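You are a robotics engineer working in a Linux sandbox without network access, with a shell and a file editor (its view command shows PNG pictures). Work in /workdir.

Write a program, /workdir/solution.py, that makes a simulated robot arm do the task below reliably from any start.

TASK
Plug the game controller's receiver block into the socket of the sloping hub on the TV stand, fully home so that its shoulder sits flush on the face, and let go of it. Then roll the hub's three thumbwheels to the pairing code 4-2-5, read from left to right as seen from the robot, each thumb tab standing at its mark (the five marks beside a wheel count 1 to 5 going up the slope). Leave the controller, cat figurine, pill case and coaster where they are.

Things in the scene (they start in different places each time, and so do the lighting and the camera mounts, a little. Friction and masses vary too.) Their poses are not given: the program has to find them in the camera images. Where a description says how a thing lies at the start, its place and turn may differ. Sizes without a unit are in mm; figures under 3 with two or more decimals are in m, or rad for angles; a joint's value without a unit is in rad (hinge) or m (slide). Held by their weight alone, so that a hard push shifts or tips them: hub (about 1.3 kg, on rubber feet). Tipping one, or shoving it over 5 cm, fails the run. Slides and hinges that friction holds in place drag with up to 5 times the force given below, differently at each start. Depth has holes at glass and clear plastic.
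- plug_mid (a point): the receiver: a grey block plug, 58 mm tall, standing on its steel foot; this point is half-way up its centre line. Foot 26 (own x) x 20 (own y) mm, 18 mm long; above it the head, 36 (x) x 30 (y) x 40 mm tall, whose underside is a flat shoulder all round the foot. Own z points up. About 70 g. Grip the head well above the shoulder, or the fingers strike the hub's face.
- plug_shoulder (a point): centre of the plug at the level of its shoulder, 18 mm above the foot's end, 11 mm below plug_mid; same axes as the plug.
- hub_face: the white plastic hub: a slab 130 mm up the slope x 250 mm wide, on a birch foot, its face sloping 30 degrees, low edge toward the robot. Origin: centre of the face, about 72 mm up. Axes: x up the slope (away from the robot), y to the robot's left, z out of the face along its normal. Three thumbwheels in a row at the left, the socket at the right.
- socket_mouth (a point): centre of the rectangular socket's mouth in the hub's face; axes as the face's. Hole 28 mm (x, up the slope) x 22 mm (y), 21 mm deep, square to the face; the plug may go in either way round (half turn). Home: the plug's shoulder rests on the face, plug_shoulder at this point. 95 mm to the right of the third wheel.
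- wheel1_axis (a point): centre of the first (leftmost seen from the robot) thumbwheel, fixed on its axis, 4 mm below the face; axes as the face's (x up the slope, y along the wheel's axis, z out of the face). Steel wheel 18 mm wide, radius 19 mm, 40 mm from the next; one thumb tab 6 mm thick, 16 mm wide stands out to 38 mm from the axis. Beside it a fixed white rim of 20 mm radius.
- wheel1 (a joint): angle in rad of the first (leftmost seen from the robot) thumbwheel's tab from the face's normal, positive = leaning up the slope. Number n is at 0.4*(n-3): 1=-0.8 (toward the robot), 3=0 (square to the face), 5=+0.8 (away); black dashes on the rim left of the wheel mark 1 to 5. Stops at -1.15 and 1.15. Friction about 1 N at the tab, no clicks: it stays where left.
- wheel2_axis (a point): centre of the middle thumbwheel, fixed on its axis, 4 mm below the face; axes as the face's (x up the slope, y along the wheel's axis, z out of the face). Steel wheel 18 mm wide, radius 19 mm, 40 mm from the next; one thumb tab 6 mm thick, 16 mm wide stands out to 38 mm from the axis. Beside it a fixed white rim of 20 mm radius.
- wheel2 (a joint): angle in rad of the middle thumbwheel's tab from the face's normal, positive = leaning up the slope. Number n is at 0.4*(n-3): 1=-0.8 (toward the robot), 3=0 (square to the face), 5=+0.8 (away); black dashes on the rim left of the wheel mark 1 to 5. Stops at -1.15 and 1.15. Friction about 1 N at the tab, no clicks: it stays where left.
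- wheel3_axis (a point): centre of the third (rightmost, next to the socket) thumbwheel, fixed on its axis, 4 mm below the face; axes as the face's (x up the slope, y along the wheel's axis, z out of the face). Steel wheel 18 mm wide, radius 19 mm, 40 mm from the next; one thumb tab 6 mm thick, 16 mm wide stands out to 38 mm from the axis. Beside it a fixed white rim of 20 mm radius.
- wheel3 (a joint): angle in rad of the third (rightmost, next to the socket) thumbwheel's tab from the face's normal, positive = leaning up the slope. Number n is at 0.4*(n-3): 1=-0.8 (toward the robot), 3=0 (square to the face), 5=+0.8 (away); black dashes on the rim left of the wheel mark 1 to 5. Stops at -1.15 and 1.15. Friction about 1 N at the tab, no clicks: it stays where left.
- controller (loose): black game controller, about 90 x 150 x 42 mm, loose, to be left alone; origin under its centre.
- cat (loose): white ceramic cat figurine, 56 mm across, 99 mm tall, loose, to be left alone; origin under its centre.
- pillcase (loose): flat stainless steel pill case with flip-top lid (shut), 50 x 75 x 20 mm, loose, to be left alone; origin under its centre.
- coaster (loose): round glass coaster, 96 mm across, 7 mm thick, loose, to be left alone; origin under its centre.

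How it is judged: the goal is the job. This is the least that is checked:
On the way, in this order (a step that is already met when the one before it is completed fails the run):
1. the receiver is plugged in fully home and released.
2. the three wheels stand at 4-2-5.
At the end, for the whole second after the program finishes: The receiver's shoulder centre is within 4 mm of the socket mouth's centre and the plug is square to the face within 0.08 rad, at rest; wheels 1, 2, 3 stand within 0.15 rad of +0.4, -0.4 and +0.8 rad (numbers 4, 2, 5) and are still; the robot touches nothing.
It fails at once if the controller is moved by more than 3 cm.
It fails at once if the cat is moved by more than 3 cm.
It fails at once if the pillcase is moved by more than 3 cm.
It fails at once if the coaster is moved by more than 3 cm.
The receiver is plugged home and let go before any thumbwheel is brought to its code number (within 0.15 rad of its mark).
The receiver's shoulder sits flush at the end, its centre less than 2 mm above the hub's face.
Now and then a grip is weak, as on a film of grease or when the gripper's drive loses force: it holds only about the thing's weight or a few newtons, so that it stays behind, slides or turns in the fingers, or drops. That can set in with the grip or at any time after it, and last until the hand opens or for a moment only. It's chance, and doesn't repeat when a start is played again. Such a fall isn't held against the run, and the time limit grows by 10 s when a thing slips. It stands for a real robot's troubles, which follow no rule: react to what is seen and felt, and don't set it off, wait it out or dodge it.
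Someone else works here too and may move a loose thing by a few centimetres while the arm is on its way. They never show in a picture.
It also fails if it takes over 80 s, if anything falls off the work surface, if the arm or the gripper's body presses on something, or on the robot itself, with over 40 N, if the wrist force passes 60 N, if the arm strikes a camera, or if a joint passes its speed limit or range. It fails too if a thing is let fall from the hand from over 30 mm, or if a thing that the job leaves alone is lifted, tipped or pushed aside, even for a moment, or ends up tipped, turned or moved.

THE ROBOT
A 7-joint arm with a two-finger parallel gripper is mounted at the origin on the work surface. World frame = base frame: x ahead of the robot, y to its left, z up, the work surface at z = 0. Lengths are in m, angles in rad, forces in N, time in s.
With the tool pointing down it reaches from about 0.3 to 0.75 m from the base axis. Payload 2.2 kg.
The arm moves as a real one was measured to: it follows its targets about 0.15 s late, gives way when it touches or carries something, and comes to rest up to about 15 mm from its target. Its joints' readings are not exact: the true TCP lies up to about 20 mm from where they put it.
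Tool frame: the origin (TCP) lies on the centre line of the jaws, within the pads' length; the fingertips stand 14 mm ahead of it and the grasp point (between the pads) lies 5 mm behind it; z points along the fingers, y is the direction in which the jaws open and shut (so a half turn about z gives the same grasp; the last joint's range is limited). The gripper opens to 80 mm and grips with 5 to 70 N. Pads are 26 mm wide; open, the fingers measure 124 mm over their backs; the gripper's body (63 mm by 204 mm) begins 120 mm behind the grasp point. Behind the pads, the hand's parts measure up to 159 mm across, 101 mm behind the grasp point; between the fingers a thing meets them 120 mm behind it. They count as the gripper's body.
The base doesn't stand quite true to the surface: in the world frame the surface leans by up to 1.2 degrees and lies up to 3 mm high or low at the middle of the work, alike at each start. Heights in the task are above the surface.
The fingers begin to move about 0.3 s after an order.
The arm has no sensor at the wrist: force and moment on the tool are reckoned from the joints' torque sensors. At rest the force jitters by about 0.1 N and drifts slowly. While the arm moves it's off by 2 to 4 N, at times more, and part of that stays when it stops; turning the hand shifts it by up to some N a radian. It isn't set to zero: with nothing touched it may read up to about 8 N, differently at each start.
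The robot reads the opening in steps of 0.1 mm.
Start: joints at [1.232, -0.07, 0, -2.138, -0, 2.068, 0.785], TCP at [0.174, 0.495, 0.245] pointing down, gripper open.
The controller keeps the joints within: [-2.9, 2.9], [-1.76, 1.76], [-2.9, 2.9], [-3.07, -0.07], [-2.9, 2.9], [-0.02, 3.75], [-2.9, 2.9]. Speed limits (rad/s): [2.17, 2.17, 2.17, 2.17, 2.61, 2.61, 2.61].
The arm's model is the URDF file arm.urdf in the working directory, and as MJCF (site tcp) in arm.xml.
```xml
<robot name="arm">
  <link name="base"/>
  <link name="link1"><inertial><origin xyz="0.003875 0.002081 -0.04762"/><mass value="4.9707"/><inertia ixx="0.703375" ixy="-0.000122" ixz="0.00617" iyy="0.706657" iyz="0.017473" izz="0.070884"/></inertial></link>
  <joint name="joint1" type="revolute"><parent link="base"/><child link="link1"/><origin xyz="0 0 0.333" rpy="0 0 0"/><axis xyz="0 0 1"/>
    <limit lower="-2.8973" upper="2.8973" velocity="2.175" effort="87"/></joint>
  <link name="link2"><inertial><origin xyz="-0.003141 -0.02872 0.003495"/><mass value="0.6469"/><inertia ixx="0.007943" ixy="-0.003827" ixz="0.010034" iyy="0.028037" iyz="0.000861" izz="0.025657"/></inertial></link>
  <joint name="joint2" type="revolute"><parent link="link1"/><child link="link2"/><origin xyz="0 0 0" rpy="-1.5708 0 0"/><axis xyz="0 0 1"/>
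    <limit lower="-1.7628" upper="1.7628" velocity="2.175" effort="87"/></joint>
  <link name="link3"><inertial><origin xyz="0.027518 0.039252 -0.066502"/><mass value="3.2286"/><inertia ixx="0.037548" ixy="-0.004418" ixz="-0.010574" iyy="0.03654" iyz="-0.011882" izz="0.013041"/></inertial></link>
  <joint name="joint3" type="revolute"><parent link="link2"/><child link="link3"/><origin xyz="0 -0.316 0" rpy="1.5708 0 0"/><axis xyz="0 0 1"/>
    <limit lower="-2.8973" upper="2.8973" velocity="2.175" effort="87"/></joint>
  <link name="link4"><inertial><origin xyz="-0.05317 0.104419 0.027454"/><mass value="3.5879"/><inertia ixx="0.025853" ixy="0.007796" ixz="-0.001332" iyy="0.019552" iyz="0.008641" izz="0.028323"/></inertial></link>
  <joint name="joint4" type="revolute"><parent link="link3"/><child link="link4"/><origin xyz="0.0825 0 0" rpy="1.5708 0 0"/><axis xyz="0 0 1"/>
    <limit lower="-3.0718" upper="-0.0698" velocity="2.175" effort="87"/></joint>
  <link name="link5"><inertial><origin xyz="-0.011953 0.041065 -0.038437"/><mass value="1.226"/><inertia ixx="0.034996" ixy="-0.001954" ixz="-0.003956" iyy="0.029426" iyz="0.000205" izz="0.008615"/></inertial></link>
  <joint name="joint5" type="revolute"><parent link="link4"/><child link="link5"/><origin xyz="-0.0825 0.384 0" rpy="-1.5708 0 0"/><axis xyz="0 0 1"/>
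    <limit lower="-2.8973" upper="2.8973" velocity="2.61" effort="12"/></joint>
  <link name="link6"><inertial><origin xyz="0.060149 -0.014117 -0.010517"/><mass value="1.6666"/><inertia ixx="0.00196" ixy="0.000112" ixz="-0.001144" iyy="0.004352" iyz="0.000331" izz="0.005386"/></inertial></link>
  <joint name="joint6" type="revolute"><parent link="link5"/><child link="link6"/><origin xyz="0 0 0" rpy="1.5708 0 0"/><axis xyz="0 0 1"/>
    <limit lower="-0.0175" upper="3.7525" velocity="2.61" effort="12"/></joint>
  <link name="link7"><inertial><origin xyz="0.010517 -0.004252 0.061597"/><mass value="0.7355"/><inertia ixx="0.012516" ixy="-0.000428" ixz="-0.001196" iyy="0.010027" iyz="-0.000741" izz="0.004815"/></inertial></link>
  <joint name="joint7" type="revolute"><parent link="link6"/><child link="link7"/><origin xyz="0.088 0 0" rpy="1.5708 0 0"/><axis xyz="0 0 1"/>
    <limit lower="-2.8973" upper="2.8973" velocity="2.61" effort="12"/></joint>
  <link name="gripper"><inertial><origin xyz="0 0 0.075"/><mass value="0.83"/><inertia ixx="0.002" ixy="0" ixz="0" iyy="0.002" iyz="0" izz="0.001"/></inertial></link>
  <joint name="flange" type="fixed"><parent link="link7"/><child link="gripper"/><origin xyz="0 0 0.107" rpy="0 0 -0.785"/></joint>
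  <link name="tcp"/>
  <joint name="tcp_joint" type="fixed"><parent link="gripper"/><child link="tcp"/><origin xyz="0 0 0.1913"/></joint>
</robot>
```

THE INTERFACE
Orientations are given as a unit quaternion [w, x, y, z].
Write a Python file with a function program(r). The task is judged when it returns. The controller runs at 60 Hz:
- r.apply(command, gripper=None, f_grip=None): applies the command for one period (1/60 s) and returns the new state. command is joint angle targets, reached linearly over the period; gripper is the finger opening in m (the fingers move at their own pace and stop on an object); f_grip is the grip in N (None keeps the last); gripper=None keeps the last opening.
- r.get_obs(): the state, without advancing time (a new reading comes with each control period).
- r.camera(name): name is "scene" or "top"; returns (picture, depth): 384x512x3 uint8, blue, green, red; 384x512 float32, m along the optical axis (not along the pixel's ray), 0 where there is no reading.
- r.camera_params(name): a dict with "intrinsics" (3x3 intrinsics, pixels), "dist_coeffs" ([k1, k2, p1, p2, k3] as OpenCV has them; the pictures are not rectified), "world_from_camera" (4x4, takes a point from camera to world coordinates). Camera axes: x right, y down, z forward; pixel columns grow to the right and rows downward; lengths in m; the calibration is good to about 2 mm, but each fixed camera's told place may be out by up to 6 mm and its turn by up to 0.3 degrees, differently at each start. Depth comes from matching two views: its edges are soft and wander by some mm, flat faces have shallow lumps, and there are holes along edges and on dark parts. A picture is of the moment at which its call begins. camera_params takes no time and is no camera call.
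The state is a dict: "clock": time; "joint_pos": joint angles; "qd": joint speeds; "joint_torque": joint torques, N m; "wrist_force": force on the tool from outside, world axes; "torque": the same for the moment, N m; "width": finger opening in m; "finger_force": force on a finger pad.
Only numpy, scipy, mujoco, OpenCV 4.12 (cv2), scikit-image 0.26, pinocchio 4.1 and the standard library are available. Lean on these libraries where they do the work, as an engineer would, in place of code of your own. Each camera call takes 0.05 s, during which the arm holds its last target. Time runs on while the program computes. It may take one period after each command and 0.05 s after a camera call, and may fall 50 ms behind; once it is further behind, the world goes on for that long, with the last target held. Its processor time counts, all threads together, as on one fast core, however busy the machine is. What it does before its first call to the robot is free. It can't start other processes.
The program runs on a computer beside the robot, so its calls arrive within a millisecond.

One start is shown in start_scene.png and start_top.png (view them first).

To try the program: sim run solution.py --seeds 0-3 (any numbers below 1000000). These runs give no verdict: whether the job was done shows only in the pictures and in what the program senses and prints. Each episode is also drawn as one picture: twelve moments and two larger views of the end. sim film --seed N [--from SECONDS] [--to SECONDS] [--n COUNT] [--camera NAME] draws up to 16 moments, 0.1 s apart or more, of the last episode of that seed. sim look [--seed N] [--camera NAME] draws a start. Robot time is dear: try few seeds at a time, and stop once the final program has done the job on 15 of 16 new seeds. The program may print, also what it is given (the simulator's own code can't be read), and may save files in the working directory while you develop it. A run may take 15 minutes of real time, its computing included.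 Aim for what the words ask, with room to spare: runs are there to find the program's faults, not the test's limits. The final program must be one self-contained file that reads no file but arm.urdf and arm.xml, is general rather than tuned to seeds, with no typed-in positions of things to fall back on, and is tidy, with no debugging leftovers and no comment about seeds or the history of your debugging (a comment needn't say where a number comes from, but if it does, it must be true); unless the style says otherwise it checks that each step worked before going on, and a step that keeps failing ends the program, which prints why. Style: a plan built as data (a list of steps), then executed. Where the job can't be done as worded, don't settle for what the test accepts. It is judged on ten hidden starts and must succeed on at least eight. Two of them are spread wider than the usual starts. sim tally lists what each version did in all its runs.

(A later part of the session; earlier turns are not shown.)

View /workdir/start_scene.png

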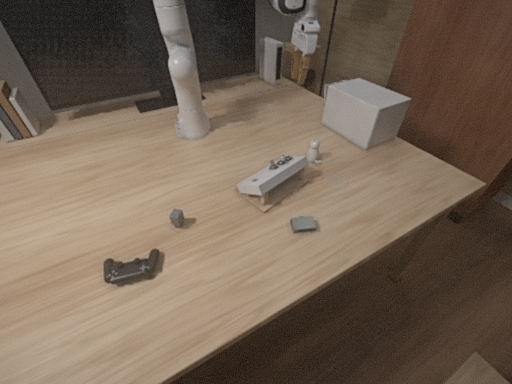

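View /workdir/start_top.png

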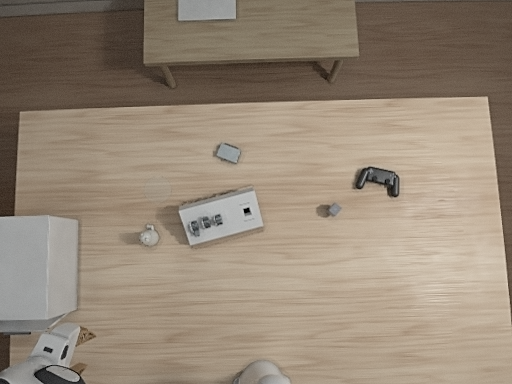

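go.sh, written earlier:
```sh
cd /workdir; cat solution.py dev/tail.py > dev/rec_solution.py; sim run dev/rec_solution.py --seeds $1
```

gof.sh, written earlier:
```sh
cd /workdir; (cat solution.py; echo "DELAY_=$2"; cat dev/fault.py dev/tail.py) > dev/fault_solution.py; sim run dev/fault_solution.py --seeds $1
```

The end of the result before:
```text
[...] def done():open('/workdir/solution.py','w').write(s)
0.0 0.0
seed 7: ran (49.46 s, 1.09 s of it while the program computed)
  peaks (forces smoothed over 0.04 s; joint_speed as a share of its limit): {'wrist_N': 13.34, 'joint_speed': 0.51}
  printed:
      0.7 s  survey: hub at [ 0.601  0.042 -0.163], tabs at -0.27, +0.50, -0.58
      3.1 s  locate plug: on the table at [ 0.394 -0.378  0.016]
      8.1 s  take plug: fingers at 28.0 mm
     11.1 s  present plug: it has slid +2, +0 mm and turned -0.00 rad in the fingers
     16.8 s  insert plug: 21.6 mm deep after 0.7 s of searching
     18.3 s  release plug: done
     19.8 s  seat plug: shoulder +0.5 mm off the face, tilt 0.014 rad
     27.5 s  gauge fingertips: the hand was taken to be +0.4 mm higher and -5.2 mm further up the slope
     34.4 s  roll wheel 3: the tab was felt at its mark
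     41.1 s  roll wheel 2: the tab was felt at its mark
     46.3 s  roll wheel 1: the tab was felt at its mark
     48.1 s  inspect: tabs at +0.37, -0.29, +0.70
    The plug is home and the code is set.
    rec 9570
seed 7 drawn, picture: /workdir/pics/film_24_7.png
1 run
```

```bash
cd /workdir && python dev/s10.py 9570; python dev/s3.py 9570 19.8 27.5 5; python dev/s1.py 9570; python dev/s9.py 9570
```

View /workdir/dev/a.png

```text
9570 hub moved [0.18 0.1  0.6 ] start [-0.27  0.5  -0.58] end err [-0.03  0.11 -0.11]
   wheel 3 way 1.0 t 30.4 ff 1.6 first -0.53 far 0.83 release 0.75 read 0.69 rel mm 2.5
   wheel 2 way -1.0 t 37.1 ff 2.2 first 0.46 far -0.45 release -0.36 read -0.29 rel mm 2.8
   wheel 1 way 1.0 t 43.5 ff 1.8 first -0.25 far 0.43 release 0.36 read 0.37 rel mm 2.0
19.83   [ -2.1 -84.6  84.4] err [-1.2  0.1 -0.1 -0.3  2.1 -0.2] F [-1.4 -3.7 -1. ] w 0.5 0.0
19.92   [ -2.1 -84.7  84.4] err [-1.1  0.  -0.1 -0.3  2.1 -0.3] F [-1.6 -4.  -0.8] w 0.5 0.0
20.00   [  0.1 -83.7  84.7] err [ 0.3  0.3  0.5  0.7 -0.7  0.9] F [-1.2 -5.4  0.8] w 0.5 0.0
20.08   [  5.1 -79.6  84. ] err [ 1.7  0.4  1.5  2.9 -2.3  3.9] F [-1.4 -5.6  1. ] w 0.5 0.0
20.17   [ 12.4 -71.2  80.9] err [0.9 0.1 2.1 3.7 0.  4.7] F [-0.8 -6.2  2.2] w 0.5 0.0
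20.25   [ 22.5 -58.8  75.3] err [-0.6 -0.4  2.1  3.1  1.7  3.3] F [-0.4 -5.4 -0. ] w 0.5 0.0
20.33   [ 33.5 -45.7  69. ] err [-1.3 -0.6  1.5  3.  -0.   1.2] F [-0.3 -5.   0.8] w 0.5 0.0
20.42   [ 42.5 -35.2  64.2] err [-0.5  0.4  0.7  3.8 -3.3  0.6] F [ 0.2 -4.3  1. ] w 0.5 0.0
20.50   [ 47.6 -29.   61.6] err [ 0.7  2.1  0.1  4.7 -4.8  1.1] F [ 0.7 -4.3  1.4] w 0.5 0.0
20.58   [ 49.2 -27.2  60.9] err [ 1.5  2.8 -0.2  4.2 -3.7  1.9] F [-0.3 -4.7  1.6] w 0.5 0.0
20.67   [ 49.3 -27.9  60.8] err [ 1.5  2.1 -0.3  3.1 -2.7  1.1] F [-0.5 -4.8  1.7] w 0.5 0.0
20.75   [ 49.3 -29.3  60.6] err [ 1.5  0.7 -0.5  1.7 -2.3 -0.5] F [-0.2 -4.5  2.6] w 0.5 0.0
20.83   [ 47.5 -30.9  58.5] err [-0.3 -0.9 -1.4 -0.7  1.8 -0.6] F [ 1.1 -3.7  1.8] w 0.5 0.0
20.92   [ 43.3 -32.1  53.9] err [-4.5 -2.1 -2.  -3.6 10.7  1.6] F [ 0.4 -3.8  1.7] w 0.5 0.0
21.00   [ 41.6 -32.   47.5] err [-6.3 -2.1 -1.3 -4.  14.1  2.9] F [-1.2 -4.2  2.3] w 0.5 0.0
21.08   [ 43.5 -31.4  40. ] err [-4.4 -1.4  0.5 -2.6  9.7  2.4] F [-0.9 -5.1  2.4] w 0.5 0.0
21.17   [ 46.7 -31.4  33. ] err [-1.1 -1.5  2.1 -1.9  3.7  0.7] F [ 1.1 -5.   2.5] w 0.5 0.0
21.25   [ 48.4 -32.   27.5] err [ 0.7 -2.   2.4 -2.1  0.6 -0.8] F [-0.4 -4.5  1.6] w 0.5 0.0
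21.33   [ 48.2 -31.7  23.8] err [ 0.4 -1.7  1.3 -1.6  0.7 -0.6] F [ 0.  -4.5  1.4] w 0.5 0.0
21.42   [ 46.9 -30.6  21.7] err [-0.8 -0.6 -0.4 -0.7  2.   1.1] F [ 1.5 -4.5  2.4] w 0.5 0.0
21.50   [ 46.  -29.7  21. ] err [-1.8  0.3 -1.1 -0.2  3.3  2.5] F [-0.  -3.7  1.3] w 0.5 0.0
21.58   [ 47.2 -29.5  21.4] err [-0.5  0.5 -0.7  0.2  1.4  2.3] F [-0.3 -4.1  0.6] w 0.5 0.0
21.67   [ 48.7 -29.3  21.8] err [ 1.   0.7 -0.3  0.6 -0.9  2.3] F [-0.7 -3.7 -0.1] w 0.5 0.0
21.75 S [ 49.  -29.4  22. ] err [ 1.3  0.6 -0.1  0.6 -1.3  2.1] F [-0.5 -3.8 -0.3] w 0.5 0.0
21.83 S [ 48.8 -30.2  21.6] err [ 1.1 -0.2 -0.2 -0.4 -0.7  1.2] F [ 0.3 -3.7 -0. ] w 0.5 0.0
21.92 S [ 48.2 -31.3  20.9] err [ 0.5 -1.2 -0.3 -1.7  0.6  0.2] F [ 1.1 -3.8  0. ] w 0.5 0.0
22.00 S [ 47.5 -31.3  20. ] err [-0.3 -1.3 -0.3 -1.9  1.8  0.4] F [ 0.8 -4.   0.4] w 0.5 0.0
22.08 S [ 47.1 -31.   19.2] err [-0.6 -1.  -0.1 -1.3  1.4  0.7] F [ 0.4 -4.   0.3] w 0.5 0.0
22.17 S [ 47.  -30.6  18.4] err [-0.7 -0.6  0.1 -0.6  0.6  1.1] F [-1.  -4.6  0.3] w 0.5 0.0
22.25 S [ 47.1 -30.4  17.6] err [-0.6 -0.4  0.3 -0.2  0.   1.2] F [ 0.1 -3.8  1.8] w 0.5 0.0
22.33 S [ 47.4 -30.4  16.7] err [-0.4 -0.4  0.4 -0.3 -0.1  1. ] F [ 0.5 -4.7  2.4] w 0.5 0.1
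22.42   [ 47.3 -30.4  15.4] err [-0.3 -0.4  0.4 -0.5  0.2  1.1] F [ 0.7 -4.3  2.7] w 0.5 0.5
22.50   [ 47.7 -30.2  15.4] err [ 0.2 -0.2  0.7 -0.3 -0.4  1.3] F [-0.2 -4.6  2.4] w 0.5 0.5
22.58   [ 48.6 -29.9  16.2] err [ 1.1  0.1  1.   0.2 -2.2  1.3] F [-0.7 -3.9  0.7] w 0.5 0.1
22.67   [ 51.4 -28.9  18.8] err [ 3.8  1.1  1.1  2.  -7.8  1.5] F [-0.3 -3.1 -0.5] w 0.5 0.0
22.75   [ 53.5 -27.8  20.9] err [  5.8   2.2  -0.1   3.7 -11.9   1.5] F [ 0.  -5.5 -0. ] w 0.5 0.0
22.83   [ 52.6 -28.   20.8] err [ 4.9  2.  -1.3  3.1 -9.8  1.6] F [ 0.6 -5.  -0.5] w 0.5 0.0
22.92   [ 50.8 -28.4  20.4] err [ 3.1  1.6 -1.7  2.4 -6.7  1.8] F [ 0.5 -5.2  1.5] w 0.5 0.0
23.00   [ 50.  -28.4  20.4] err [ 2.2  1.5 -1.7  1.8 -4.9  1.4] F [ 0.4 -5.5  1.3] w 0.5 0.0
23.08   [ 50.3 -25.6  21.2] err [ 0.7  2.1 -1.2  1.3 -1.6  0.1] F [-1.1 -6.7  0.3] w 0.5 0.0
23.17   [ 54.5 -17.9  23.6] err [-1.2  2.6  0.3  1.1  2.1 -0.7] F [-1.5 -5.9 -0.5] w 0.5 0.0
23.25   [64.1 -5.6 27.1] err [-2.3  2.   1.9  1.5  3.4 -2.1] F [-1.1 -5.7 -0.2] w 0.5 0.0
23.33   [75.5  6.8 29.9] err [-2.2  0.4  2.7  2.1  1.7 -4.1] F [-1.  -4.5  1.3] w 0.5 0.0
23.42   [83.8 15.3 31. ] err [-1.2 -0.6  2.2  2.6 -1.  -4.8] F [-1.2 -3.6  0.8] w 0.5 0.0
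23.50   [87.8 19.6 30.5] err [-0.2  0.1  1.1  2.8 -2.6 -3.7] F [-1.2 -5.2 -0.3] w 0.5 0.0
23.58   [88.6 21.3 29.4] err [ 0.3  1.3 -0.1  2.6 -2.2 -1.4] F [-1.3 -4.2 -0.5] w 0.5 0.0
23.67   [88.7 21.3 28.7] err [ 0.4  1.3 -0.7  2.1 -1.7 -0.9] F [ 0.5 -5.  -0.5] w 0.5 0.0
23.75   [88.5 21.2 28.5] err [ 0.2  0.9 -0.8  1.7 -1.1 -0.7] F [ 1.8 -4.8  0.2] w 0.5 0.0
23.83   [86.4 21.7 26.6] err [-1.8 -0.2 -1.3 -0.1  2.2  0.2] F [ 0.6 -5.4  0.9] w 0.5 0.0
23.92   [83.7 24.1 22.8] err [-4.3 -1.8 -1.8 -2.6  6.8  0.7] F [-1.1 -5.6  1.4] w 0.5 0.0
24.00   [82.8 30.  18.2] err [-4.8 -2.4 -1.4 -3.9  8.8  0.5] F [-1.3 -6.3  1.1] w 0.5 0.0
24.08   [84.1 37.7 13.9] err [-3.1 -2.   0.2 -3.7  7.4 -0.2] F [ 0.4 -4.7  1.1] w 0.5 0.0
24.17   [85.6 44.7 10.6] err [-1.1 -0.8  1.6 -2.7  5.2 -0.6] F [ 0.4 -4.3  0.8] w 0.5 0.0
24.25   [86.1 49.   8.3] err [-0.3  0.2  1.9 -1.8  3.7 -0.5] F [-0.9 -4.6  1.8] w 0.5 0.0
24.33   [85.6 50.4  6.4] err [-0.7  0.4  0.8 -1.3  3.8 -0.1] F [ 0.  -4.4  1.8] w 0.5 0.0
24.42   [85.1 49.8  4.9] err [-1.2 -0.2 -0.5 -1.5  3.8 -0.9] F [-0.8 -5.9 -0.2] w 0.5 0.0
24.50   [85.5 48.9  4.5] err [-0.8 -1.1 -0.9 -1.7  2.8 -2.3] F [-0.2 -6.5  0.8] w 0.5 0.0
24.58   [86.1 48.9  4.6] err [-0.2 -1.1 -0.8 -1.3  1.4 -2.7] F [-1.  -4.8  1.2] w 0.5 0.0
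24.67 S [86.5 49.1  4.7] err [ 0.2 -0.9 -0.7 -1.   0.8 -2.7] F [-0.7 -5.   2.2] w 0.5 0.0
24.75 S [86.9 49.3  4.9] err [ 0.8 -0.7 -0.6 -0.5 -0.4 -2.6] F [-0.  -5.5  1.7] w 0.5 0.0
24.83 S [87.1 50.1  5. ] err [ 1.5  0.1 -0.5  0.1 -1.8 -0.2] F [ 0.8 -5.3  0.8] w 0.5 0.0
24.92 S [86.7 51.2  5.1] err [ 2.   1.2 -0.3  0.5 -2.1  2.3] F [ 2.8 -4.6  0.7] w 0.5 0.0
25.00 S [85.8 51.6  5. ] err [ 1.9  1.6 -0.5  0.4 -1.   2.8] F [ 1.8 -5.8  1.6] w 0.5 0.0
25.08 S [85.  51.1  4.6] err [ 1.8  1.1 -0.8 -0.1 -0.2  2.4] F [ 0.5 -5.3  2.6] w 0.5 0.0
25.17 S [84.5 50.3  4.2] err [ 1.9  0.3 -1.2 -0.6 -0.   1.7] F [ 1.  -3.8  1.4] w 0.5 0.0
25.25 S [84.  50.1  4.1] err [ 2.   0.1 -1.3 -0.5 -0.3  1.3] F [ 1.1 -3.6  1.6] w 0.5 0.0
25.33 S [83.5 50.   4.3] err [ 2.2  0.  -1.1 -0.4 -0.6  0.9] F [ 2.3 -3.3  2.2] w 0.5 0.0
25.42 S [82.9 49.9  4.7] err [ 2.3 -0.1 -0.7 -0.5 -0.6  0.7] F [ 2.6 -4.   2.4] w 0.5 0.0
25.50 S [82.3 49.8  5.1] err [ 2.3 -0.1 -0.3 -0.5 -0.4  0.4] F [ 2.3 -4.5  3.5] w 0.5 0.0
25.58 S [81.6 49.8  5.4] err [ 2.2 -0.2 -0.1 -0.4 -0.2  0.2] F [ 1.9 -4.9  3. ] w 0.5 0.0
25.67 S [80.9 49.9  5.4] err [ 2.  -0.  -0.  -0.2  0.1  0.2] F [ 1.6 -5.   1.2] w 0.5 0.0
25.75 S [80.4 50.   5.3] err [ 2.  -0.  -0.2 -0.1  0.1  0.2] F [ 1.4 -5.   1.1] w 0.5 0.0
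25.83 S [79.9 50.   5.2] err [ 2.   0.  -0.3  0.  -0.1  0.2] F [ 1.2 -4.5  0.5] w 0.5 0.0
25.92 S [79.4 50.1  5.1] err [ 2.1  0.1 -0.3  0.1 -0.2  0.1] F [ 0.5 -4.1  0.2] w 0.5 0.0
26.00 S [78.8 50.2  5.1] err [ 2.   0.2 -0.3  0.1 -0.   0.1] F [ 0.4 -4.5  0.7] w 0.5 0.0
26.08 S [78.1 50.1  5.2] err [ 2.1  0.1 -0.2  0.1 -0.  -0. ] F [ 0.7 -4.6  0.8] w 0.5 0.0
26.17 S [77.4 50.2  5.4] err [ 2.1  0.2 -0.   0.3 -0.  -0. ] F [-0.5 -4.   0.9] w 0.5 0.0
26.25 S [76.6 50.2  5.5] err [2.  0.2 0.  0.3 0.1 0. ] F [-0.4 -3.8  0.4] w 0.5 0.0
26.33 S [75.8 50.2  5.5] err [ 2.   0.2  0.   0.4  0.2 -0. ] F [ 0.8 -3.5  0.8] w 0.5 0.0
26.42   [80.1 50.4  4.6] err [ 2.1  0.2 -0.   0.4 -0.2 -0. ] F [ 1.6 -3.6  0.9] w 0.5 0.2
26.50   [79.9 50.4  4.6] err [ 2.8  0.2  0.   0.7 -1.5 -0.2] F [ 1.9 -3.7  0.8] w 0.5 0.3
26.58   [80.  50.3  4.6] err [ 2.9  0.1  0.   0.6 -1.6 -0.3] F [ 1.5 -4.   0.3] w 0.5 0.2
26.67   [82.1 50.2  5.1] err [ 3.7 -0.1  0.4  0.8 -4.7 -1.6] F [ 0.5 -4.6 -1.1] w 0.5 0.0
26.75   [85.8 49.1  6.2] err [ 3.5 -1.   1.2 -0.9 -7.8 -3.9] F [-0.2 -3.4  0.2] w 0.5 0.0
26.83   [87.9 48.4  7. ] err [ 2.3 -1.6  1.6 -2.5 -8.2 -4.5] F [-0.3 -3.5 -1.1] w 0.5 0.0
26.92   [88.  48.4  7.2] err [ 1.7 -1.6  1.7 -2.4 -7.  -3.8] F [-0.1 -4.5 -0.6] w 0.5 0.0
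27.00   [87.7 48.8  7.1] err [ 1.4 -1.2  1.7 -1.8 -5.6 -3. ] F [-0.6 -4.4 -0.4] w 0.5 0.0
27.08   [88.1 49.6  7.9] err [ 1.8 -0.4  1.7 -0.4 -6.4 -2.2] F [-0.9 -5.2 -0.5] w 0.5 0.0
27.17   [90.1 51.9 12.8] err [ 3.7  1.8  1.5  2.2 -8.6 -0.7] F [ 0.  -5.1 -2.1] w 0.5 0.0
27.25   [91.9 54.5 24.7] err [ 5.2  4.3  0.7  4.6 -8.6  1.6] F [ 0.8 -4.7 -2. ] w 0.5 0.0
27.33   [90.6 54.3 39.8] err [ 3.9  4.1 -1.4  3.7 -3.1  3.3] F [ 1.3 -3.9 -0.5] w 0.5 0.0
27.42   [86.9 51.8 51.3] err [ 0.4  1.8 -3.3  0.9  4.1  3.3] F [-0.  -3.9  0.9] w 0.5 0.0
0 0.3 hand innov [0. 0. 0. 0. 0. 0.] hub [ 600.65   42.26 -163.1 ] [('plug', [43.0, 56.0]), ('plug', [43.0, 56.0]), ('plug', [30.0, 58.0]), ('plug', [27.0, 54.0]), ('plug', [21.0, 49.0]), ('plug', [22.0, 49.0])]
1 3.0 hand innov [-10.18   2.62 -13.04   0.3   27.37   8.98] hub [ 3.79  0.72 -0.67] [('plug', [39.0, 56.0]), ('plug', [40.0, 56.0]), ('plug', [29.0, 57.0]), ('plug', [27.0, 54.0]), ('plug', [20.0, 48.0]), ('plug', [21.0, 48.0])]
     plug table [ 393.94 -377.93   18.08] [  1.75  -2.13   0.08  -0.18   0.1  154.43]
2 5.3 hand innov [ 2.9   1.81 -0.04  2.41 -3.23  7.14] hub [ 0.24  1.65 -0.57] [('hand', [37.0, 63.0]), ('hand', [37.0, 61.0]), ('plug', [30.0, 42.0])]
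     plug table [ 393.69 -375.98   18.09] [  1.5   -0.18   0.09  -0.33   0.23 144.3 ]
3 11.1 hand innov [-0.34 -0.46 -1.23 -0.18  1.16 -0.18] hub [-0.24 -0.04 -0.24] [('plug', [27.0, 42.0]), ('plug', [26.0, 41.0]), ('plug', [27.0, 42.0]), ('plug', [27.0, 42.0]), ('plug', [25.0, 41.0]), ('plug', [26.0, 41.0])]
     plug hand [ 6.36  0.01 26.64] [ 1.18  0.01 -0.22  0.06 -3.43 -0.05]
4 12.2 hand innov [-0.12 -0.34 -0.23 -0.15  0.82 -0.01] hub [-0.02 -0.05  0.22] [('hub', [144.0, 219.0]), ('hand', [58.0, 81.0]), ('hand', [58.0, 81.0]), ('plug', [28.0, 41.0])]
     plug hand [ 6.2   0.02 26.56] [ 1.02  0.02 -0.31  0.21 -5.54 -0.08]
5 16.7 hand innov [-0.7   0.29  0.97 -0.1  -1.04  0.96] hub [-0.11 -0.11 -0.7 ] [('plug', [22.0, 31.0]), ('plug', [22.0, 32.0]), ('plug', [17.0, 24.0]), ('plug', [22.0, 31.0]), ('plug', [17.0, 25.0]), ('plug', [19.0, 28.0])]
     plug hand [ 7.49 -0.   24.41] [ 1.3  -0.03 -2.14 -0.15 11.57 -0.15]
6 19.7 hand innov [-0.69  0.43 -0.63  0.18  0.24  0.23] hub [-0.   -0.03 -0.73] [('hand', [43.0, 59.0]), ('hand', [43.0, 59.0]), ('plug', [33.0, 47.0]), ('plug', [33.0, 46.0]), ('plug', [34.0, 47.0]), ('plug', [33.0, 46.0])]
     plug hub [ -0.39 -85.6    0.48] [-0.39 -0.6   0.48 10.38 -9.41  1.82]
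7 47.9 hand innov [0. 0. 0. 0. 0. 0.] hub [0. 0. 0.] [('hub', [161.0, 232.0])]
     plug hub [ -0.37 -85.6    0.46] [-0.37 -0.6   0.46 10.38 -9.11  1.68]
```

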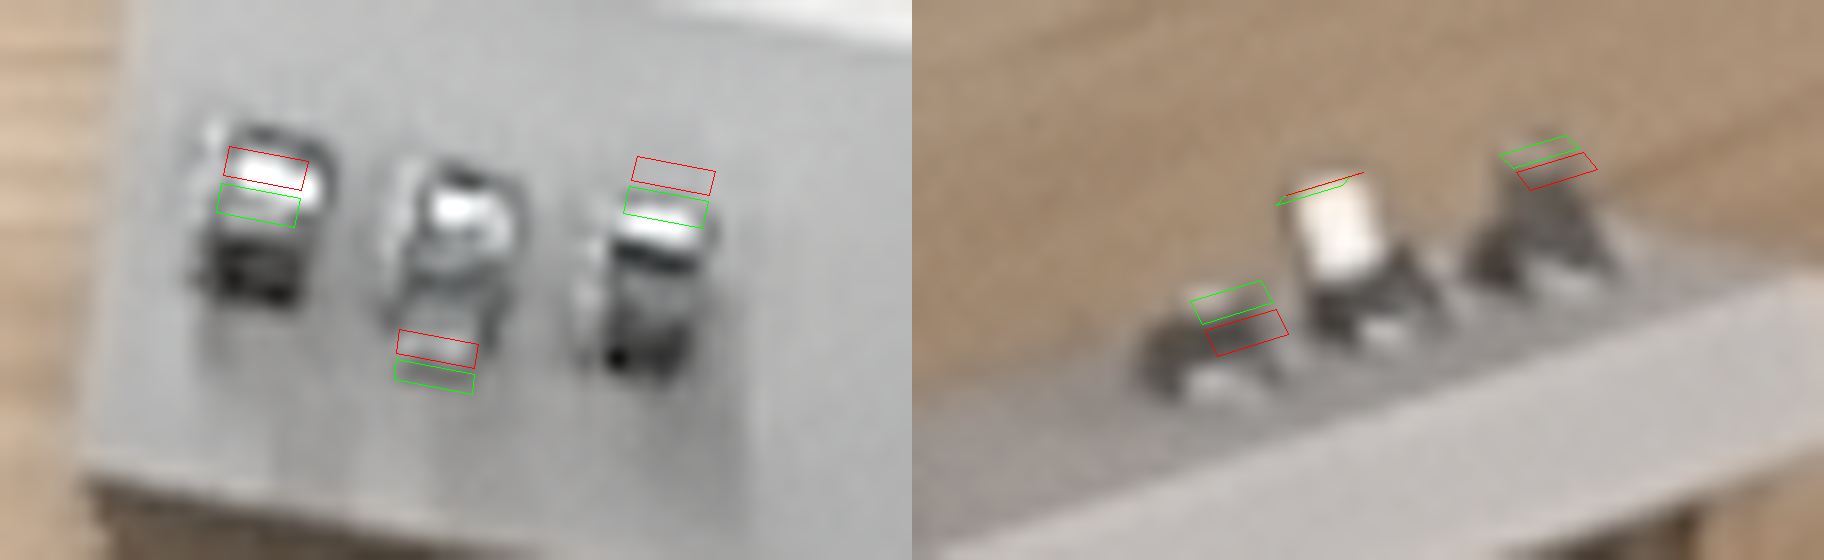

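```bash
cd /workdir && cat > /tmp/e.py <<'E'
import sys;sys.path.insert(0,'dev');from ed import *
rep("PAD_GIVE = 0.7 * MM         # of the fingertips per newton of finger force","PAD_GIVE = 0.04             # how far (rad) a tab lags the soft fingertips, per newton of finger force")
rep('''min(self.PAD_GIVE * arm.obs["finger_force"], 2 * MM)''','''min(self.PAD_GIVE * arm.obs["finger_force"], 0.1)''')
rep('''            arm.move(*map(touching, np.linspace(first, goal - way * 0.12, 10)), speed=0.04''','''            arm.move(*map(touching, np.linspace(first, goal - way * 0.09, 10)), speed=0.04''')
rep("arm.move(touching(goal, -give), speed=0.01, force_limit=20.0)","arm.move(touching(goal + way * give), speed=0.012, force_limit=20.0)")
rep("self.step(6.0)","self.step(9.0)")
between('''    def feel_slab(''','''    def choose_lean''','''    def feel_slab(self, side, place, normal, *way_there):
        """Touch the slab with a corner of the fingertips and correct the hand's pose by it; return the correction."""
        arm, belief, gap = self.arm, self.belief, 7 * MM
        hover = place + gap * np.array(normal)
        arm.move(*way_there, self.corner_at(side, hover), speed=0.16, force_limit=18.0)
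        arm.settle(2.5 * MM, 0.3)
        press = Press(arm, -belief.frame("hub")[:3, :3] @ normal)
        felt = press.touch(gap + 9 * MM)

        def distance(x):
            corner = carry(inv(belief.frame("hub", x)) @ belief.hand(arm.q, x), (side * HALF_PAD, 0, TIP))
            return (corner - place) @ normal

        error = distance(belief.x)
        if not felt or press.travel < 0.5 * MM:
            arm.move(self.corner_at(side, hover), self.corner_at(side, (*hover[:2], 0.05)), speed=0.12)
            self.look(hub=True)
            raise StepFailed("the hub was not felt where it is seen")
        belief.loosen(Belief.SLACK, 3 * MM * abs(press.direction))
        belief.observe(distance, 0.3 * MM)
        return -error

''')
between('''        on_face, on_edge =''','''    def short_of_time''','''        face, edge, at = np.array([58, -30, 0]) * MM, np.array([65 * MM, AXLES[1][1], -6 * MM]), self.corner_at
        higher = self.feel_slab(1, face, (0, 0, 1), at(1, face + (0, 0, 0.045)))
        uphill = self.feel_slab(-1, edge, (1, 0, 0), at(1, face + (0, 0, 0.015)), at(-1, edge + (0.018, -0.04, 0.024)))
        self.arm.move(at(-1, edge + (0.008, 0, 0)), at(-1, edge + (0.008, 0, 0.056)), speed=0.2)
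        return f"the hand is {higher / MM:+.1f} mm higher and {uphill / MM:+.1f} mm further uphill than it was seen"

''')
rep('''        return self.robot.get_obs()["clock"] > TIME_LIMIT - 27''','''        return self.deadline - self.robot.get_obs()["clock"] < 27''')
rep("TIME_LIMIT = 80\n","TIME_LIMIT, SLIP_ALLOWANCE = 80, 10\n")
rep('''        self.clutter = None
        self.lean''','''        self.deadline = TIME_LIMIT
        self.clutter = None
        self.lean''')
rep('''            raise StepFailed("the plug has slipped out of the fingers")''','''            self.deadline = TIME_LIMIT + SLIP_ALLOWANCE
            raise StepFailed("the plug has slipped out of the fingers")''')
done()
E
python /tmp/e.py; bash dev/go.sh 8,5
```

```text
seed 8: ran (50.2 s, 1.32 s of it while the program computed)
  peaks (forces smoothed over 0.04 s; joint_speed as a share of its limit): {'wrist_N': 10.07, 'joint_speed': 0.6}; upsets: ['plug was moved 16 mm at 4.2 s']
  printed:
      0.7 s  survey: hub at [0.523 0.18  0.17 ], tabs at -0.78, +0.26, -0.64
      3.1 s  locate plug: on the table at [ 0.476 -0.402  0.018]
      5.2 s  take plug: failed: the plug has been moved
      7.5 s  locate plug: on the table at [ 0.483 -0.388  0.017]
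     12.3 s  take plug: fingers at 27.9 mm
     15.7 s  present plug: it has slid -1, +0 mm and turned -0.00 rad in the fingers
     20.9 s  insert plug: 17.2 mm deep after 0.8 s of searching
     22.4 s  release plug: done
     23.9 s  seat plug: shoulder +1.0 mm off the face, tilt 0.015 rad
     29.1 s  gauge fingertips: the hand is -1.3 mm higher and +2.4 mm further uphill than it was seen
     35.7 s  roll wheel 3: the tab was felt at its mark
     41.2 s  roll wheel 2: the tab was felt at its mark
     47.1 s  roll wheel 1: the tab was felt at its mark
     48.8 s  inspect: tabs at +0.40, -0.40, +0.68
    The plug is home and the code is set.
    rec 4820
seed 5: ran (47.92 s, 1.15 s of it while the program computed)
  peaks (forces smoothed over 0.04 s; joint_speed as a share of its limit): {'wrist_N': 11.47, 'joint_speed': 0.51}
  printed:
      0.7 s  survey: hub at [ 0.502  0.057 -0.131], tabs at -0.83, +0.87, -0.11
      3.2 s  locate plug: on the table at [ 0.306 -0.302  0.018]
      8.2 s  take plug: fingers at 28.3 mm
     11.1 s  present plug: it has slid -0, +1 mm and turned +0.01 rad in the fingers
     17.6 s  insert plug: 17.2 mm deep after 1.9 s of searching
     19.2 s  release plug: done
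     20.7 s  seat plug: shoulder +0.8 mm off the face, tilt 0.011 rad
     25.8 s  gauge fingertips: the hand is -0.8 mm higher and +1.7 mm further uphill than it was seen
     31.6 s  roll wheel 3: the tab was felt at its mark
     38.6 s  roll wheel 2: the tab was felt at its mark
     44.6 s  roll wheel 1: the tab was felt at its mark
     46.5 s  inspect: tabs at +0.41, -0.39, +0.75
    The plug is home and the code is set.
    rec 2783
seed 5 drawn, picture: /workdir/pics/film_26_5.png
seed 8 drawn, picture: /workdir/pics/film_26_8.png
2 run
```

```bash
cd /workdir && python dev/s10.py 4820 2783; python dev/s3.py 4820 16.6 20.9 9;python dev/s3.py 2783 12.2 17.6 9; python dev/s1.py 4820 | tail -9;python dev/s1.py 2783 | tail -9; python dev/s9.py 4820 2783
```

View /workdir/dev/a.png

```text
4820 hub moved [-0.33 -0.07  0.18] start [-0.78  0.26 -0.64] end err [ 0.    0.01 -0.12]
   wheel 3 way 1.0 t 32.3 ff 0.9 first -0.58 far 0.81 release 0.79 read 0.68 rel mm 0.8
   wheel 2 way -1.0 t 37.9 ff 1.7 first 0.48 far -0.47 release -0.41 read -0.39 rel mm 1.7
   wheel 1 way 1.0 t 43.8 ff 1.4 first -0.82 far 0.45 release 0.43 read 0.4 rel mm 0.8
2783 hub moved [0.05 0.06 0.38] start [-0.83  0.87 -0.11] end err [ 0.01  0.01 -0.05]
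   wheel 3 way 1.0 t 28.7 ff 0.8 first -0.11 far 0.81 release 0.78 read 0.75 rel mm 0.9
   wheel 2 way -1.0 t 34.4 ff 1.7 first 0.88 far -0.46 release -0.41 read -0.39 rel mm 1.5
   wheel 1 way 1.0 t 41.2 ff 1.2 first -0.89 far 0.46 release 0.43 read 0.41 rel mm 0.7
16.84 S [  2.  -85.8  54.9] err [ 0.8 -0.4 -0.1 -0.5 -1.3 -0.1] F [-1.4  5.3  0.4] w 27.9 45.0
16.99 S [  1.3 -85.6  54.1] err [ 0.3 -0.5 -0.2 -0.6  0.8  1.5] F [-2.3  4.4  0.7] w 27.9 45.0
17.14 S [  0.9 -85.6  52.4] err [-0.1 -0.6 -0.4 -0.9  1.2  1.8] F [-0.8  6.4  0.8] w 27.9 45.0
17.29 S [  0.8 -85.6  51.1] err [-0.2 -0.7 -0.2 -1.   0.2  1.7] F [-2.1  5.6  0.2] w 27.9 45.0
17.44 S [  0.5 -85.6  49.9] err [-0.5 -0.7  0.  -1.  -0.1  1.8] F [-2.2  5.1  0.5] w 27.9 45.0
17.59 S [  0.7 -85.4  48.5] err [-0.2 -0.5  0.2 -0.8 -0.2  1.4] F [-2.6  5.5  0.9] w 27.9 45.0
17.74 S [  0.9 -85.4  46.9] err [-0.  -0.4  0.1 -0.7 -0.2  0.8] F [-3.5  5.8  0.6] w 27.9 45.0
17.89 S [  0.9 -85.4  45.4] err [-0.1 -0.4 -0.1 -0.7  0.   0.7] F [-1.6  3.7  0.9] w 27.9 45.0
18.04 S [  0.9 -85.4  44.7] err [-0.  -0.5  0.7 -0.8  0.   0. ] F [-2.6  4.9  5.6] w 27.9 45.0
18.19 S [  1.  -85.4  44.7] err [ 0.  -0.4  1.7 -0.7 -0.1  0.1] F [-2.7  4.9  5.4] w 27.9 45.0
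18.34 S [  0.8 -85.4  44.7] err [ 0.1 -0.4  2.1 -0.7  0.  -0. ] F [-2.2  4.5  5.1] w 27.9 45.0
18.49 S [  0.7 -85.3  44.6] err [ 1.2 -0.4  2.  -0.6 -1.8 -0.3] F [-1.7  4.1  6.9] w 27.9 45.0
18.64 S [  0.4 -85.3  44.5] err [ 2.5 -0.3  1.9 -0.6 -5.  -0.3] F [-1.3  3.8  8.1] w 27.9 45.0
18.79 S [  0.  -85.3  44.5] err [ 3.7 -0.3  1.9 -0.6 -8.6 -0.4] F [-1.1  4.7  6.6] w 27.9 45.0
18.94 S [ -1.5 -84.8  43.5] err [ 2.6  0.2  1.  -0.1 -6.   0.5] F [-1.6  4.9  0.7] w 27.9 45.0
19.09 S [ -1.4 -84.5  42.1] err [ 1.6  0.4 -0.2  0.2 -4.   0.9] F [-2.3  4.4  0.8] w 27.9 45.0
19.24 S [ -1.9 -84.5  40.3] err [ 0.5  0.2 -0.3  0.1 -1.   0.8] F [-2.1  5.8  0.7] w 27.9 45.0
19.39 S [ -2.  -84.5  38.2] err [ 0.1  0.1  0.1  0.  -0.6  0.8] F [-1.2  5.1  2. ] w 27.9 45.0
19.54 S [ -2.  -84.5  35.7] err [ 0.2  0.1  0.2  0.  -0.2  0.9] F [-1.1  5.3  0.8] w 27.9 45.0
19.69 S [ -1.9 -84.5  32.8] err [ 0.2  0.1  0.  -0.  -0.4  0.8] F [-2.7  6.1  2.2] w 27.9 45.0
19.84 S [ -1.8 -84.5  30. ] err [ 0.3  0.1 -0.1 -0.  -0.5  0.8] F [-3.1  5.2  0.8] w 27.9 45.0
19.99 S [ -1.9 -84.5  27.4] err [ 0.2  0.1 -0.  -0.1 -0.3  0.8] F [-3.5  5.4  4.7] w 27.9 45.0
20.14 S [ -1.5 -84.6  27.1] err [ 0.6  0.1  2.4 -0.1 -1.1  0.7] F [-5.9  5.1  9.5] w 27.9 45.0
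20.29 S [ -1.6 -84.5  27. ] err [ 0.5  0.1  4.6 -0.1 -0.9  0.8] F [-5.2  4.9 11.2] w 27.9 45.0
20.44 S [ -1.4 -84.6  27.1] err [ 0.7  0.   5.5 -0.1 -1.2  0.7] F [-4.9  4.3  6.3] w 27.9 45.0
20.59 S [ -1.1 -84.5  27.3] err [ 0.6  0.   1.8 -0.  -1.2  0.2] F [-3.8  4.1  2.1] w 27.9 45.0
12.23   [  3.  -85.5  55.5] err [ 2.2 -0.5 -0.1  0.1 -3.5  1.1] F [ 1.4 -2.2 -1.2] w 28.3 44.0
12.58 S [  3.1 -85.6  55.5] err [ 2.5 -0.6 -0.1  0.  -4.7  0.9] F [ 1.2 -2.9 -0.5] w 28.3 44.0
12.73 S [  1.5 -86.1  54.3] err [ 1.4 -1.1 -0.1 -0.7 -3.6  0.2] F [ 0.9 -2.4 -0.1] w 28.3 44.0
12.88 S [ -1.6 -84.9  52.1] err [-1.7  0.1 -1.  -0.1  3.1  1. ] F [ 2.4 -2.3 -1.4] w 28.3 44.0
13.03 S [ -2.6 -84.9  51.4] err [-2.6  0.1 -0.5 -0.3  5.3  0.4] F [ 2.6 -2.9 -1.4] w 28.3 44.0
13.18 S [ -1.5 -84.7  51. ] err [-1.5  0.3  0.5 -0.1  2.7 -0.4] F [ 1.5 -3.7 -1.7] w 28.3 44.0
13.33 S [ -1.  -84.3  49.4] err [-1.   0.7  0.5  0.2  1.6 -0.6] F [ 2.3 -3.6 -1.9] w 28.3 44.0
13.48 S [ -0.9 -84.   47.2] err [-1.   1.   0.   0.7  1.7 -0.2] F [ 0.2 -3.3 -1.5] w 28.3 44.0
13.63 S [ -0.4 -84.2  45.5] err [-0.4  0.8 -0.   0.5  1.1 -0.5] F [ 1.4 -2.6  1.4] w 28.3 44.0
13.78 S [ -0.1 -84.2  45.3] err [-0.2  0.8  1.3  0.3  0.8  0. ] F [ 0.6 -2.8  2.5] w 28.3 44.0
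13.93 S [ -0.2 -84.3  45.2] err [-0.2  0.8  2.1  0.2  0.8  0.7] F [ 1.1 -2.7  3.9] w 28.3 44.0
14.08 S [ -0.2 -84.3  45.1] err [0.  0.7 2.5 0.3 0.5 0.8] F [ 1.4 -2.8  5.5] w 28.3 44.0
14.23 S [ -0.4 -84.3  44.9] err [ 1.   0.7  2.5  0.2 -1.5  0.3] F [ 1.8 -2.2  7.3] w 28.3 44.0
14.38 S [ -0.5 -84.3  44.8] err [ 2.4  0.7  2.4  0.6 -4.1  0.2] F [ 1.5 -2.   9.2] w 28.3 44.0
14.53 S [ -1.1 -84.3  45.2] err [ 3.5  0.7  2.6  1.2 -7.4  0. ] F [ 2.1 -1.7  6. ] w 28.3 44.0
14.68 S [ -1.5 -84.6  45.5] err [ 3.5  0.4  2.7  1.1 -8.5 -0.5] F [ 0.8 -0.9  4.5] w 28.3 44.0
14.83 S [ -1.4 -84.8  45.6] err [ 2.4  0.2  2.6  0.6 -7.3 -0.9] F [ 1.3 -0.3  5.2] w 28.3 44.0
14.98 S [ -1.3 -85.4  45.6] err [ 1.  -0.4  2.6 -0.5 -4.  -1.7] F [ 0.7 -0.4  5.7] w 28.3 44.0
15.13 S [ -0.9 -85.5  45.5] err [-0.2 -0.5  2.5 -1.3 -0.4 -1.6] F [-0.7  0.1  5. ] w 28.3 44.0
15.28 S [ -0.6 -85.6  45.5] err [-1.5 -0.6  2.4 -2.   2.8 -1.3] F [-1.8  0.7  5.1] w 28.3 44.0
15.43 S [  1.  -85.5  45.4] err [-1.6 -0.5  2.4 -2.2  2.8 -1.4] F [-1.1  0.   2.2] w 28.3 44.0
15.58 S [  2.5 -85.4  45.1] err [-1.8 -0.4  2.1 -2.5  4.1 -1.7] F [-1.9 -0.2  3.7] w 28.3 44.0
15.73 S [  2.2 -84.8  44.8] err [-3.4 -0.1  1.8 -2.2  6.8 -1. ] F [-0.5 -2.5 -0.5] w 28.3 44.0
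15.88 S [  1.9 -84.3  43. ] err [-3.5 -0.4  0.1 -1.2  6.4 -0.8] F [ 0.1 -1.8  0.2] w 28.3 44.0
16.03 S [  1.6 -84.   41.3] err [-1.5  0.2 -0.5 -0.1  3.7  0.7] F [ 0.4 -3.2 -0.2] w 28.3 44.0
16.18 S [  1.1 -83.6  39.4] err [-1.1  0.7 -0.1  0.3  2.5 -0.2] F [ 1.7 -3.6 -1.2] w 28.3 44.0
16.33 S [  0.5 -84.   37.1] err [-1.5  0.4  0.3  0.1  2.5 -0.6] F [ 1.9 -3.3 -1.1] w 28.3 44.0
16.48 S [  0.6 -84.2  34.4] err [-1.4  0.2  0.2 -0.1  2.3 -0.8] F [ 3.5 -3.8 -0.6] w 28.3 44.0
16.63 S [  0.6 -83.8  31.5] err [-1.4  0.6  0.1  0.2  2.6 -0.8] F [ 1.6 -0.7  0.5] w 28.3 44.0
16.78 S [  0.6 -83.9  28.8] err [-1.4  0.5  0.   0.1  2.6 -1. ] F [ 1.  -4.6  5. ] w 28.3 44.0
16.93 S [  0.5 -83.9  28.2] err [-1.5  0.5  2.1 -0.3  2.8 -0.1] F [-1.9 -3.9 14.7] w 28.3 44.1
17.08 S [  0.5 -83.9  28.2] err [-1.5  0.5  3.6 -0.7  2.7  0.5] F [-2.4 -4.2 14.5] w 28.3 44.1
17.23 S [  1.2 -83.9  28.7] err [-0.5  0.4  3.4 -0.5  0.6  0.5] F [-0.  -1.9  0. ] w 28.3 44.0
     plug hand [ 3.33  0.02 26.88] [-1.17  0.02  0.09  0.09 -3.87  0.17]
6 16.8 hand innov [-0.17 -0.33 -0.17 -0.36  0.91  0.07] hub [-0.33  0.09  1.15] [('hub', [183.0, 241.0]), ('hand', [63.0, 85.0]), ('hand', [63.0, 85.0]), ('plug', [28.0, 46.0])]
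     plug hand [ 3.57  0.03 26.02] [-0.93  0.03 -0.77  0.18 -8.14  0.34]
7 20.8 hand innov [ 0.17 -0.78  0.28  0.22 -0.07 -1.39] hub [-0.24  0.04  0.31] [('plug', [22.0, 31.0]), ('plug', [22.0, 31.0]), ('plug', [21.0, 33.0]), ('plug', [22.0, 31.0]), ('plug', [15.0, 22.0]), ('plug', [18.0, 26.0])]
     plug hand [ 4.09  0.07 26.82] [ 0.53  0.04  0.78  0.05 -0.21  0.27]
8 23.8 hand innov [-0.25  0.65  0.18  0.2  -0.57  0.14] hub [ 0.05 -0.   -1.67] [('hand', [48.0, 61.0]), ('hand', [48.0, 61.0]), ('plug', [50.0, 61.0]), ('plug', [50.0, 60.0]), ('plug', [49.0, 61.0]), ('plug', [50.0, 60.0])]
     plug hub [ -0.64 -85.65   1.01] [ -0.64  -0.65  -4.99   8.33 -11.94 -20.1 ]
9 48.6 hand innov [0. 0. 0. 0. 0. 0.] hub [0. 0. 0.] [('hub', [233.0, 264.0])]
     plug hub [ -0.64 -85.65   1.01] [ -0.64  -0.65  -4.99   8.31 -11.86 -20.13]
     plug hand [ 4.47  0.01 27.3 ] [-0.09  0.01 -4.5  -0.26 13.5  -0.02]
4 12.4 hand innov [-0.1  -0.18  0.19 -0.4  -0.56  0.62] hub [-0.11 -0.09  0.75] [('hub', [168.0, 205.0]), ('hand', [67.0, 87.0]), ('hand', [68.0, 87.0]), ('plug', [26.0, 40.0])]
     plug hand [ 5.33  0.02 26.92] [ 0.76  0.02 -4.89 -0.5  17.76 -0.21]
5 17.5 hand innov [-0.03 -0.52  0.2   0.23 -0.85 -0.83] hub [-0.17 -0.03  0.33] [('plug', [22.0, 30.0]), ('plug', [23.0, 30.0]), ('plug', [19.0, 33.0]), ('plug', [19.0, 31.0]), ('plug', [15.0, 25.0]), ('plug', [23.0, 30.0])]
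     plug hand [ 4.17  0.02 28.66] [-1.09  0.01 -3.28 -0.08 -9.24 -0.1 ]
6 20.7 hand innov [ 0.24  0.59  0.26  0.21 -0.02  0.41] hub [ 0.05  0.13 -0.42] [('hand', [45.0, 60.0]), ('hand', [45.0, 60.0]), ('plug', [35.0, 44.0]), ('plug', [34.0, 44.0]), ('plug', [34.0, 45.0]), ('plug', [35.0, 44.0])]
     plug hub [ -0.41 -85.53   0.77] [-0.41 -0.53 -5.23  5.83 -9.76 -0.02]
7 46.3 hand innov [0. 0. 0. 0. 0. 0.] hub [0. 0. 0.] [('hub', [187.0, 221.0])]
     plug hub [ -0.41 -85.53   0.76] [-0.41 -0.53 -5.24  5.83 -9.74 -0.04]
```

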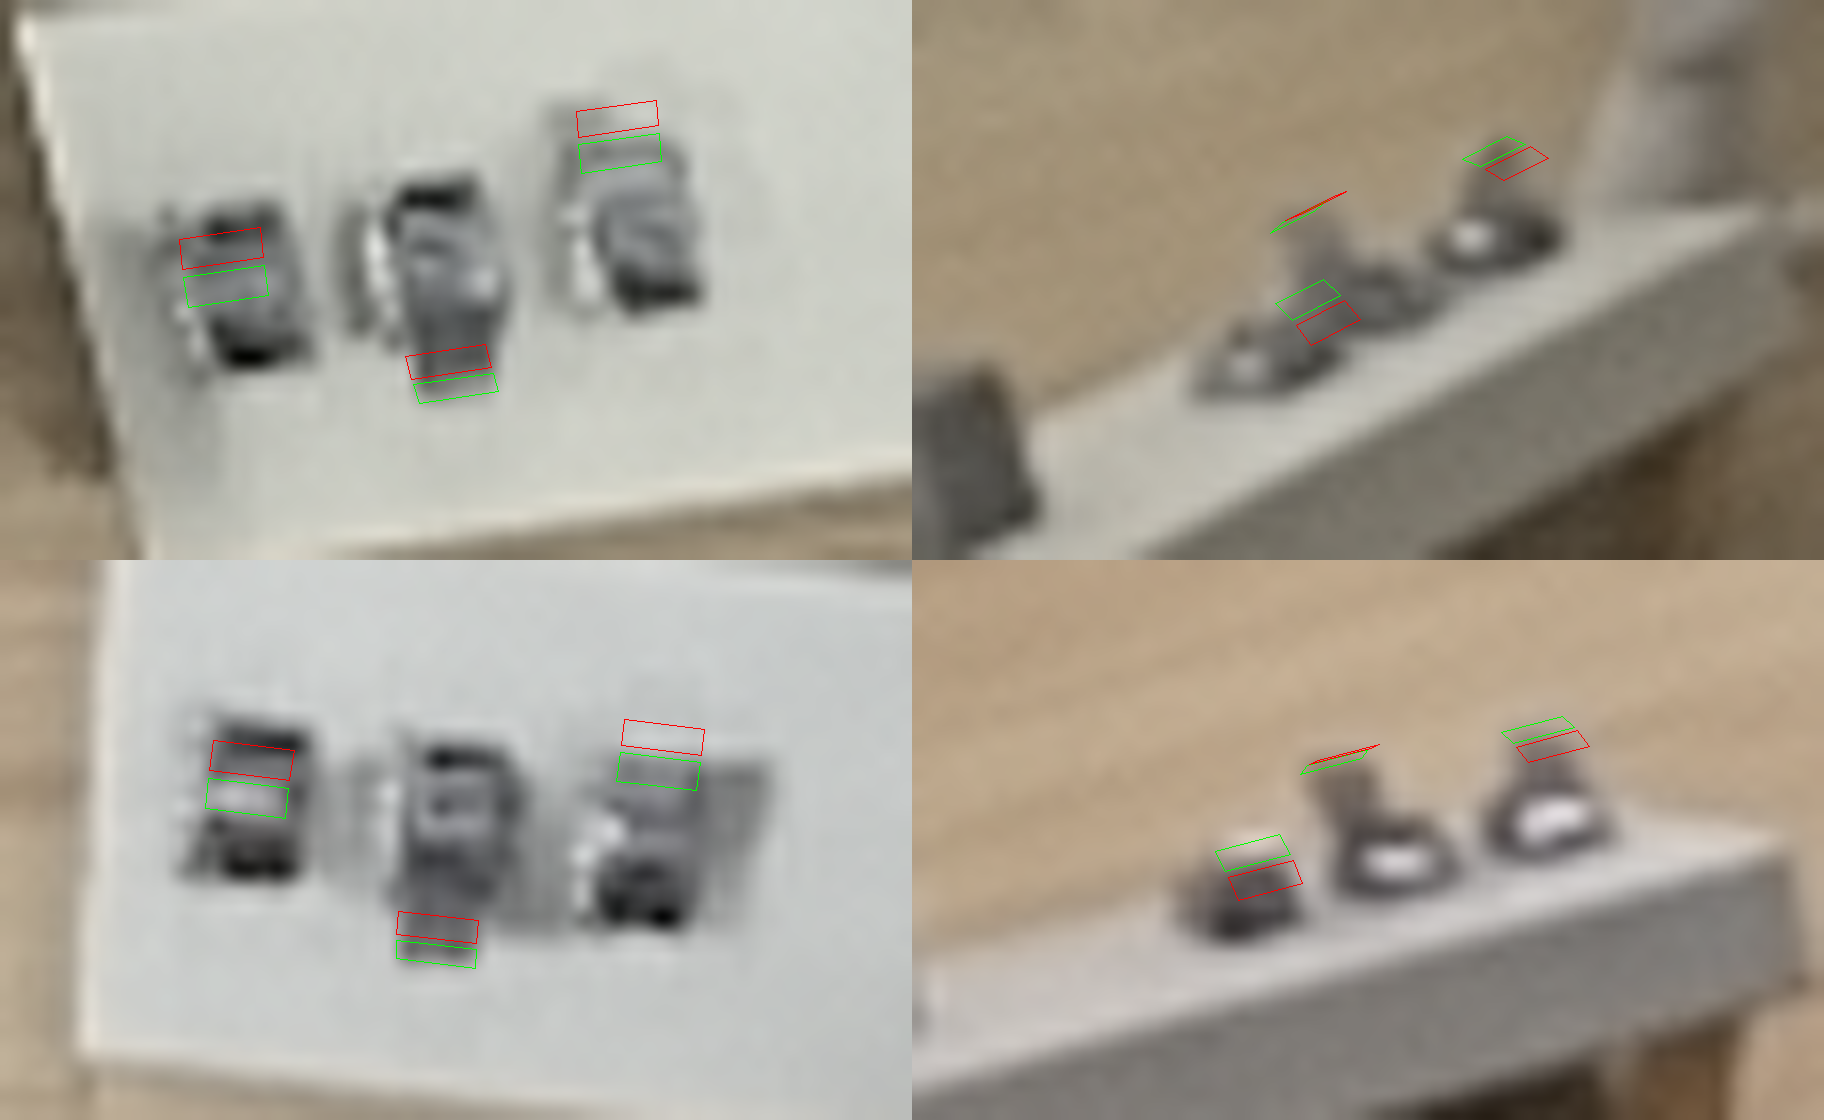

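```bash
cd /workdir && cat > /tmp/e.py <<'E'
import sys;sys.path.insert(0,'dev');from ed import *
rep("if offset[2] < 1.2 * MM and tilt < 0.06:","if offset[2] < 1.5 * MM and tilt < 0.06:")
done()
E
python /tmp/e.py; cat dev/fault.py; bash dev/gof.sh 6 1.9
```

```text

_present=Job.present
def _p(self):
    if not hasattr(self,'_f'):
        self._f=1;real=self.arm.robot;t0=real.get_obs()['clock']+DELAY_;arm=self.arm
        class R:
            def apply(s,c,g,f):
                return real.apply(c,0.036 if t0<arm.obs['clock']<t0+0.25 else g,f)
        self.arm.robot=R()
    return _present(self)
PLAN[3]=PLAN[3]._replace(action=_p)
seed 6: ran (71.67 s, 1.8 s of it while the program computed)
  peaks (forces smoothed over 0.04 s; joint_speed as a share of its limit): {'wrist_N': 10.54, 'joint_speed': 0.73}
  printed:
      0.8 s  survey: hub at [ 0.54   0.033 -0.071], tabs at -0.37, +0.17, -0.83
      3.0 s  locate plug: on the table at [ 0.488 -0.3    0.019]
      7.9 s  take plug: fingers at 28.3 mm
     10.7 s  present plug: failed: it has slid -5, +19 mm and turned +0.01 rad in the fingers
     12.8 s  locate plug: failed: the plug has slipped out of the fingers
     14.8 s  locate plug: on the table at [ 0.413 -0.036  0.016]
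     34.0 s  take plug: fingers at 27.9 mm
     36.2 s  present plug: it has slid -0, +0 mm and turned +0.01 rad in the fingers
     41.4 s  insert plug: 17.2 mm deep after 0.9 s of searching
     43.0 s  release plug: done
     44.5 s  seat plug: shoulder +0.2 mm off the face, tilt 0.010 rad
     49.6 s  gauge fingertips: the hand is -0.3 mm higher and +0.7 mm further uphill than it was seen
     56.5 s  roll wheel 3: the tab was felt at its mark
     62.0 s  roll wheel 2: the tab was felt at its mark
     68.5 s  roll wheel 1: the tab was felt at its mark
     70.3 s  inspect: tabs at +0.38, -0.39, +0.73
    The plug is home and the code is set.
    rec 9968
seed 6 drawn, picture: /workdir/pics/film_27_6.png
1 run
```

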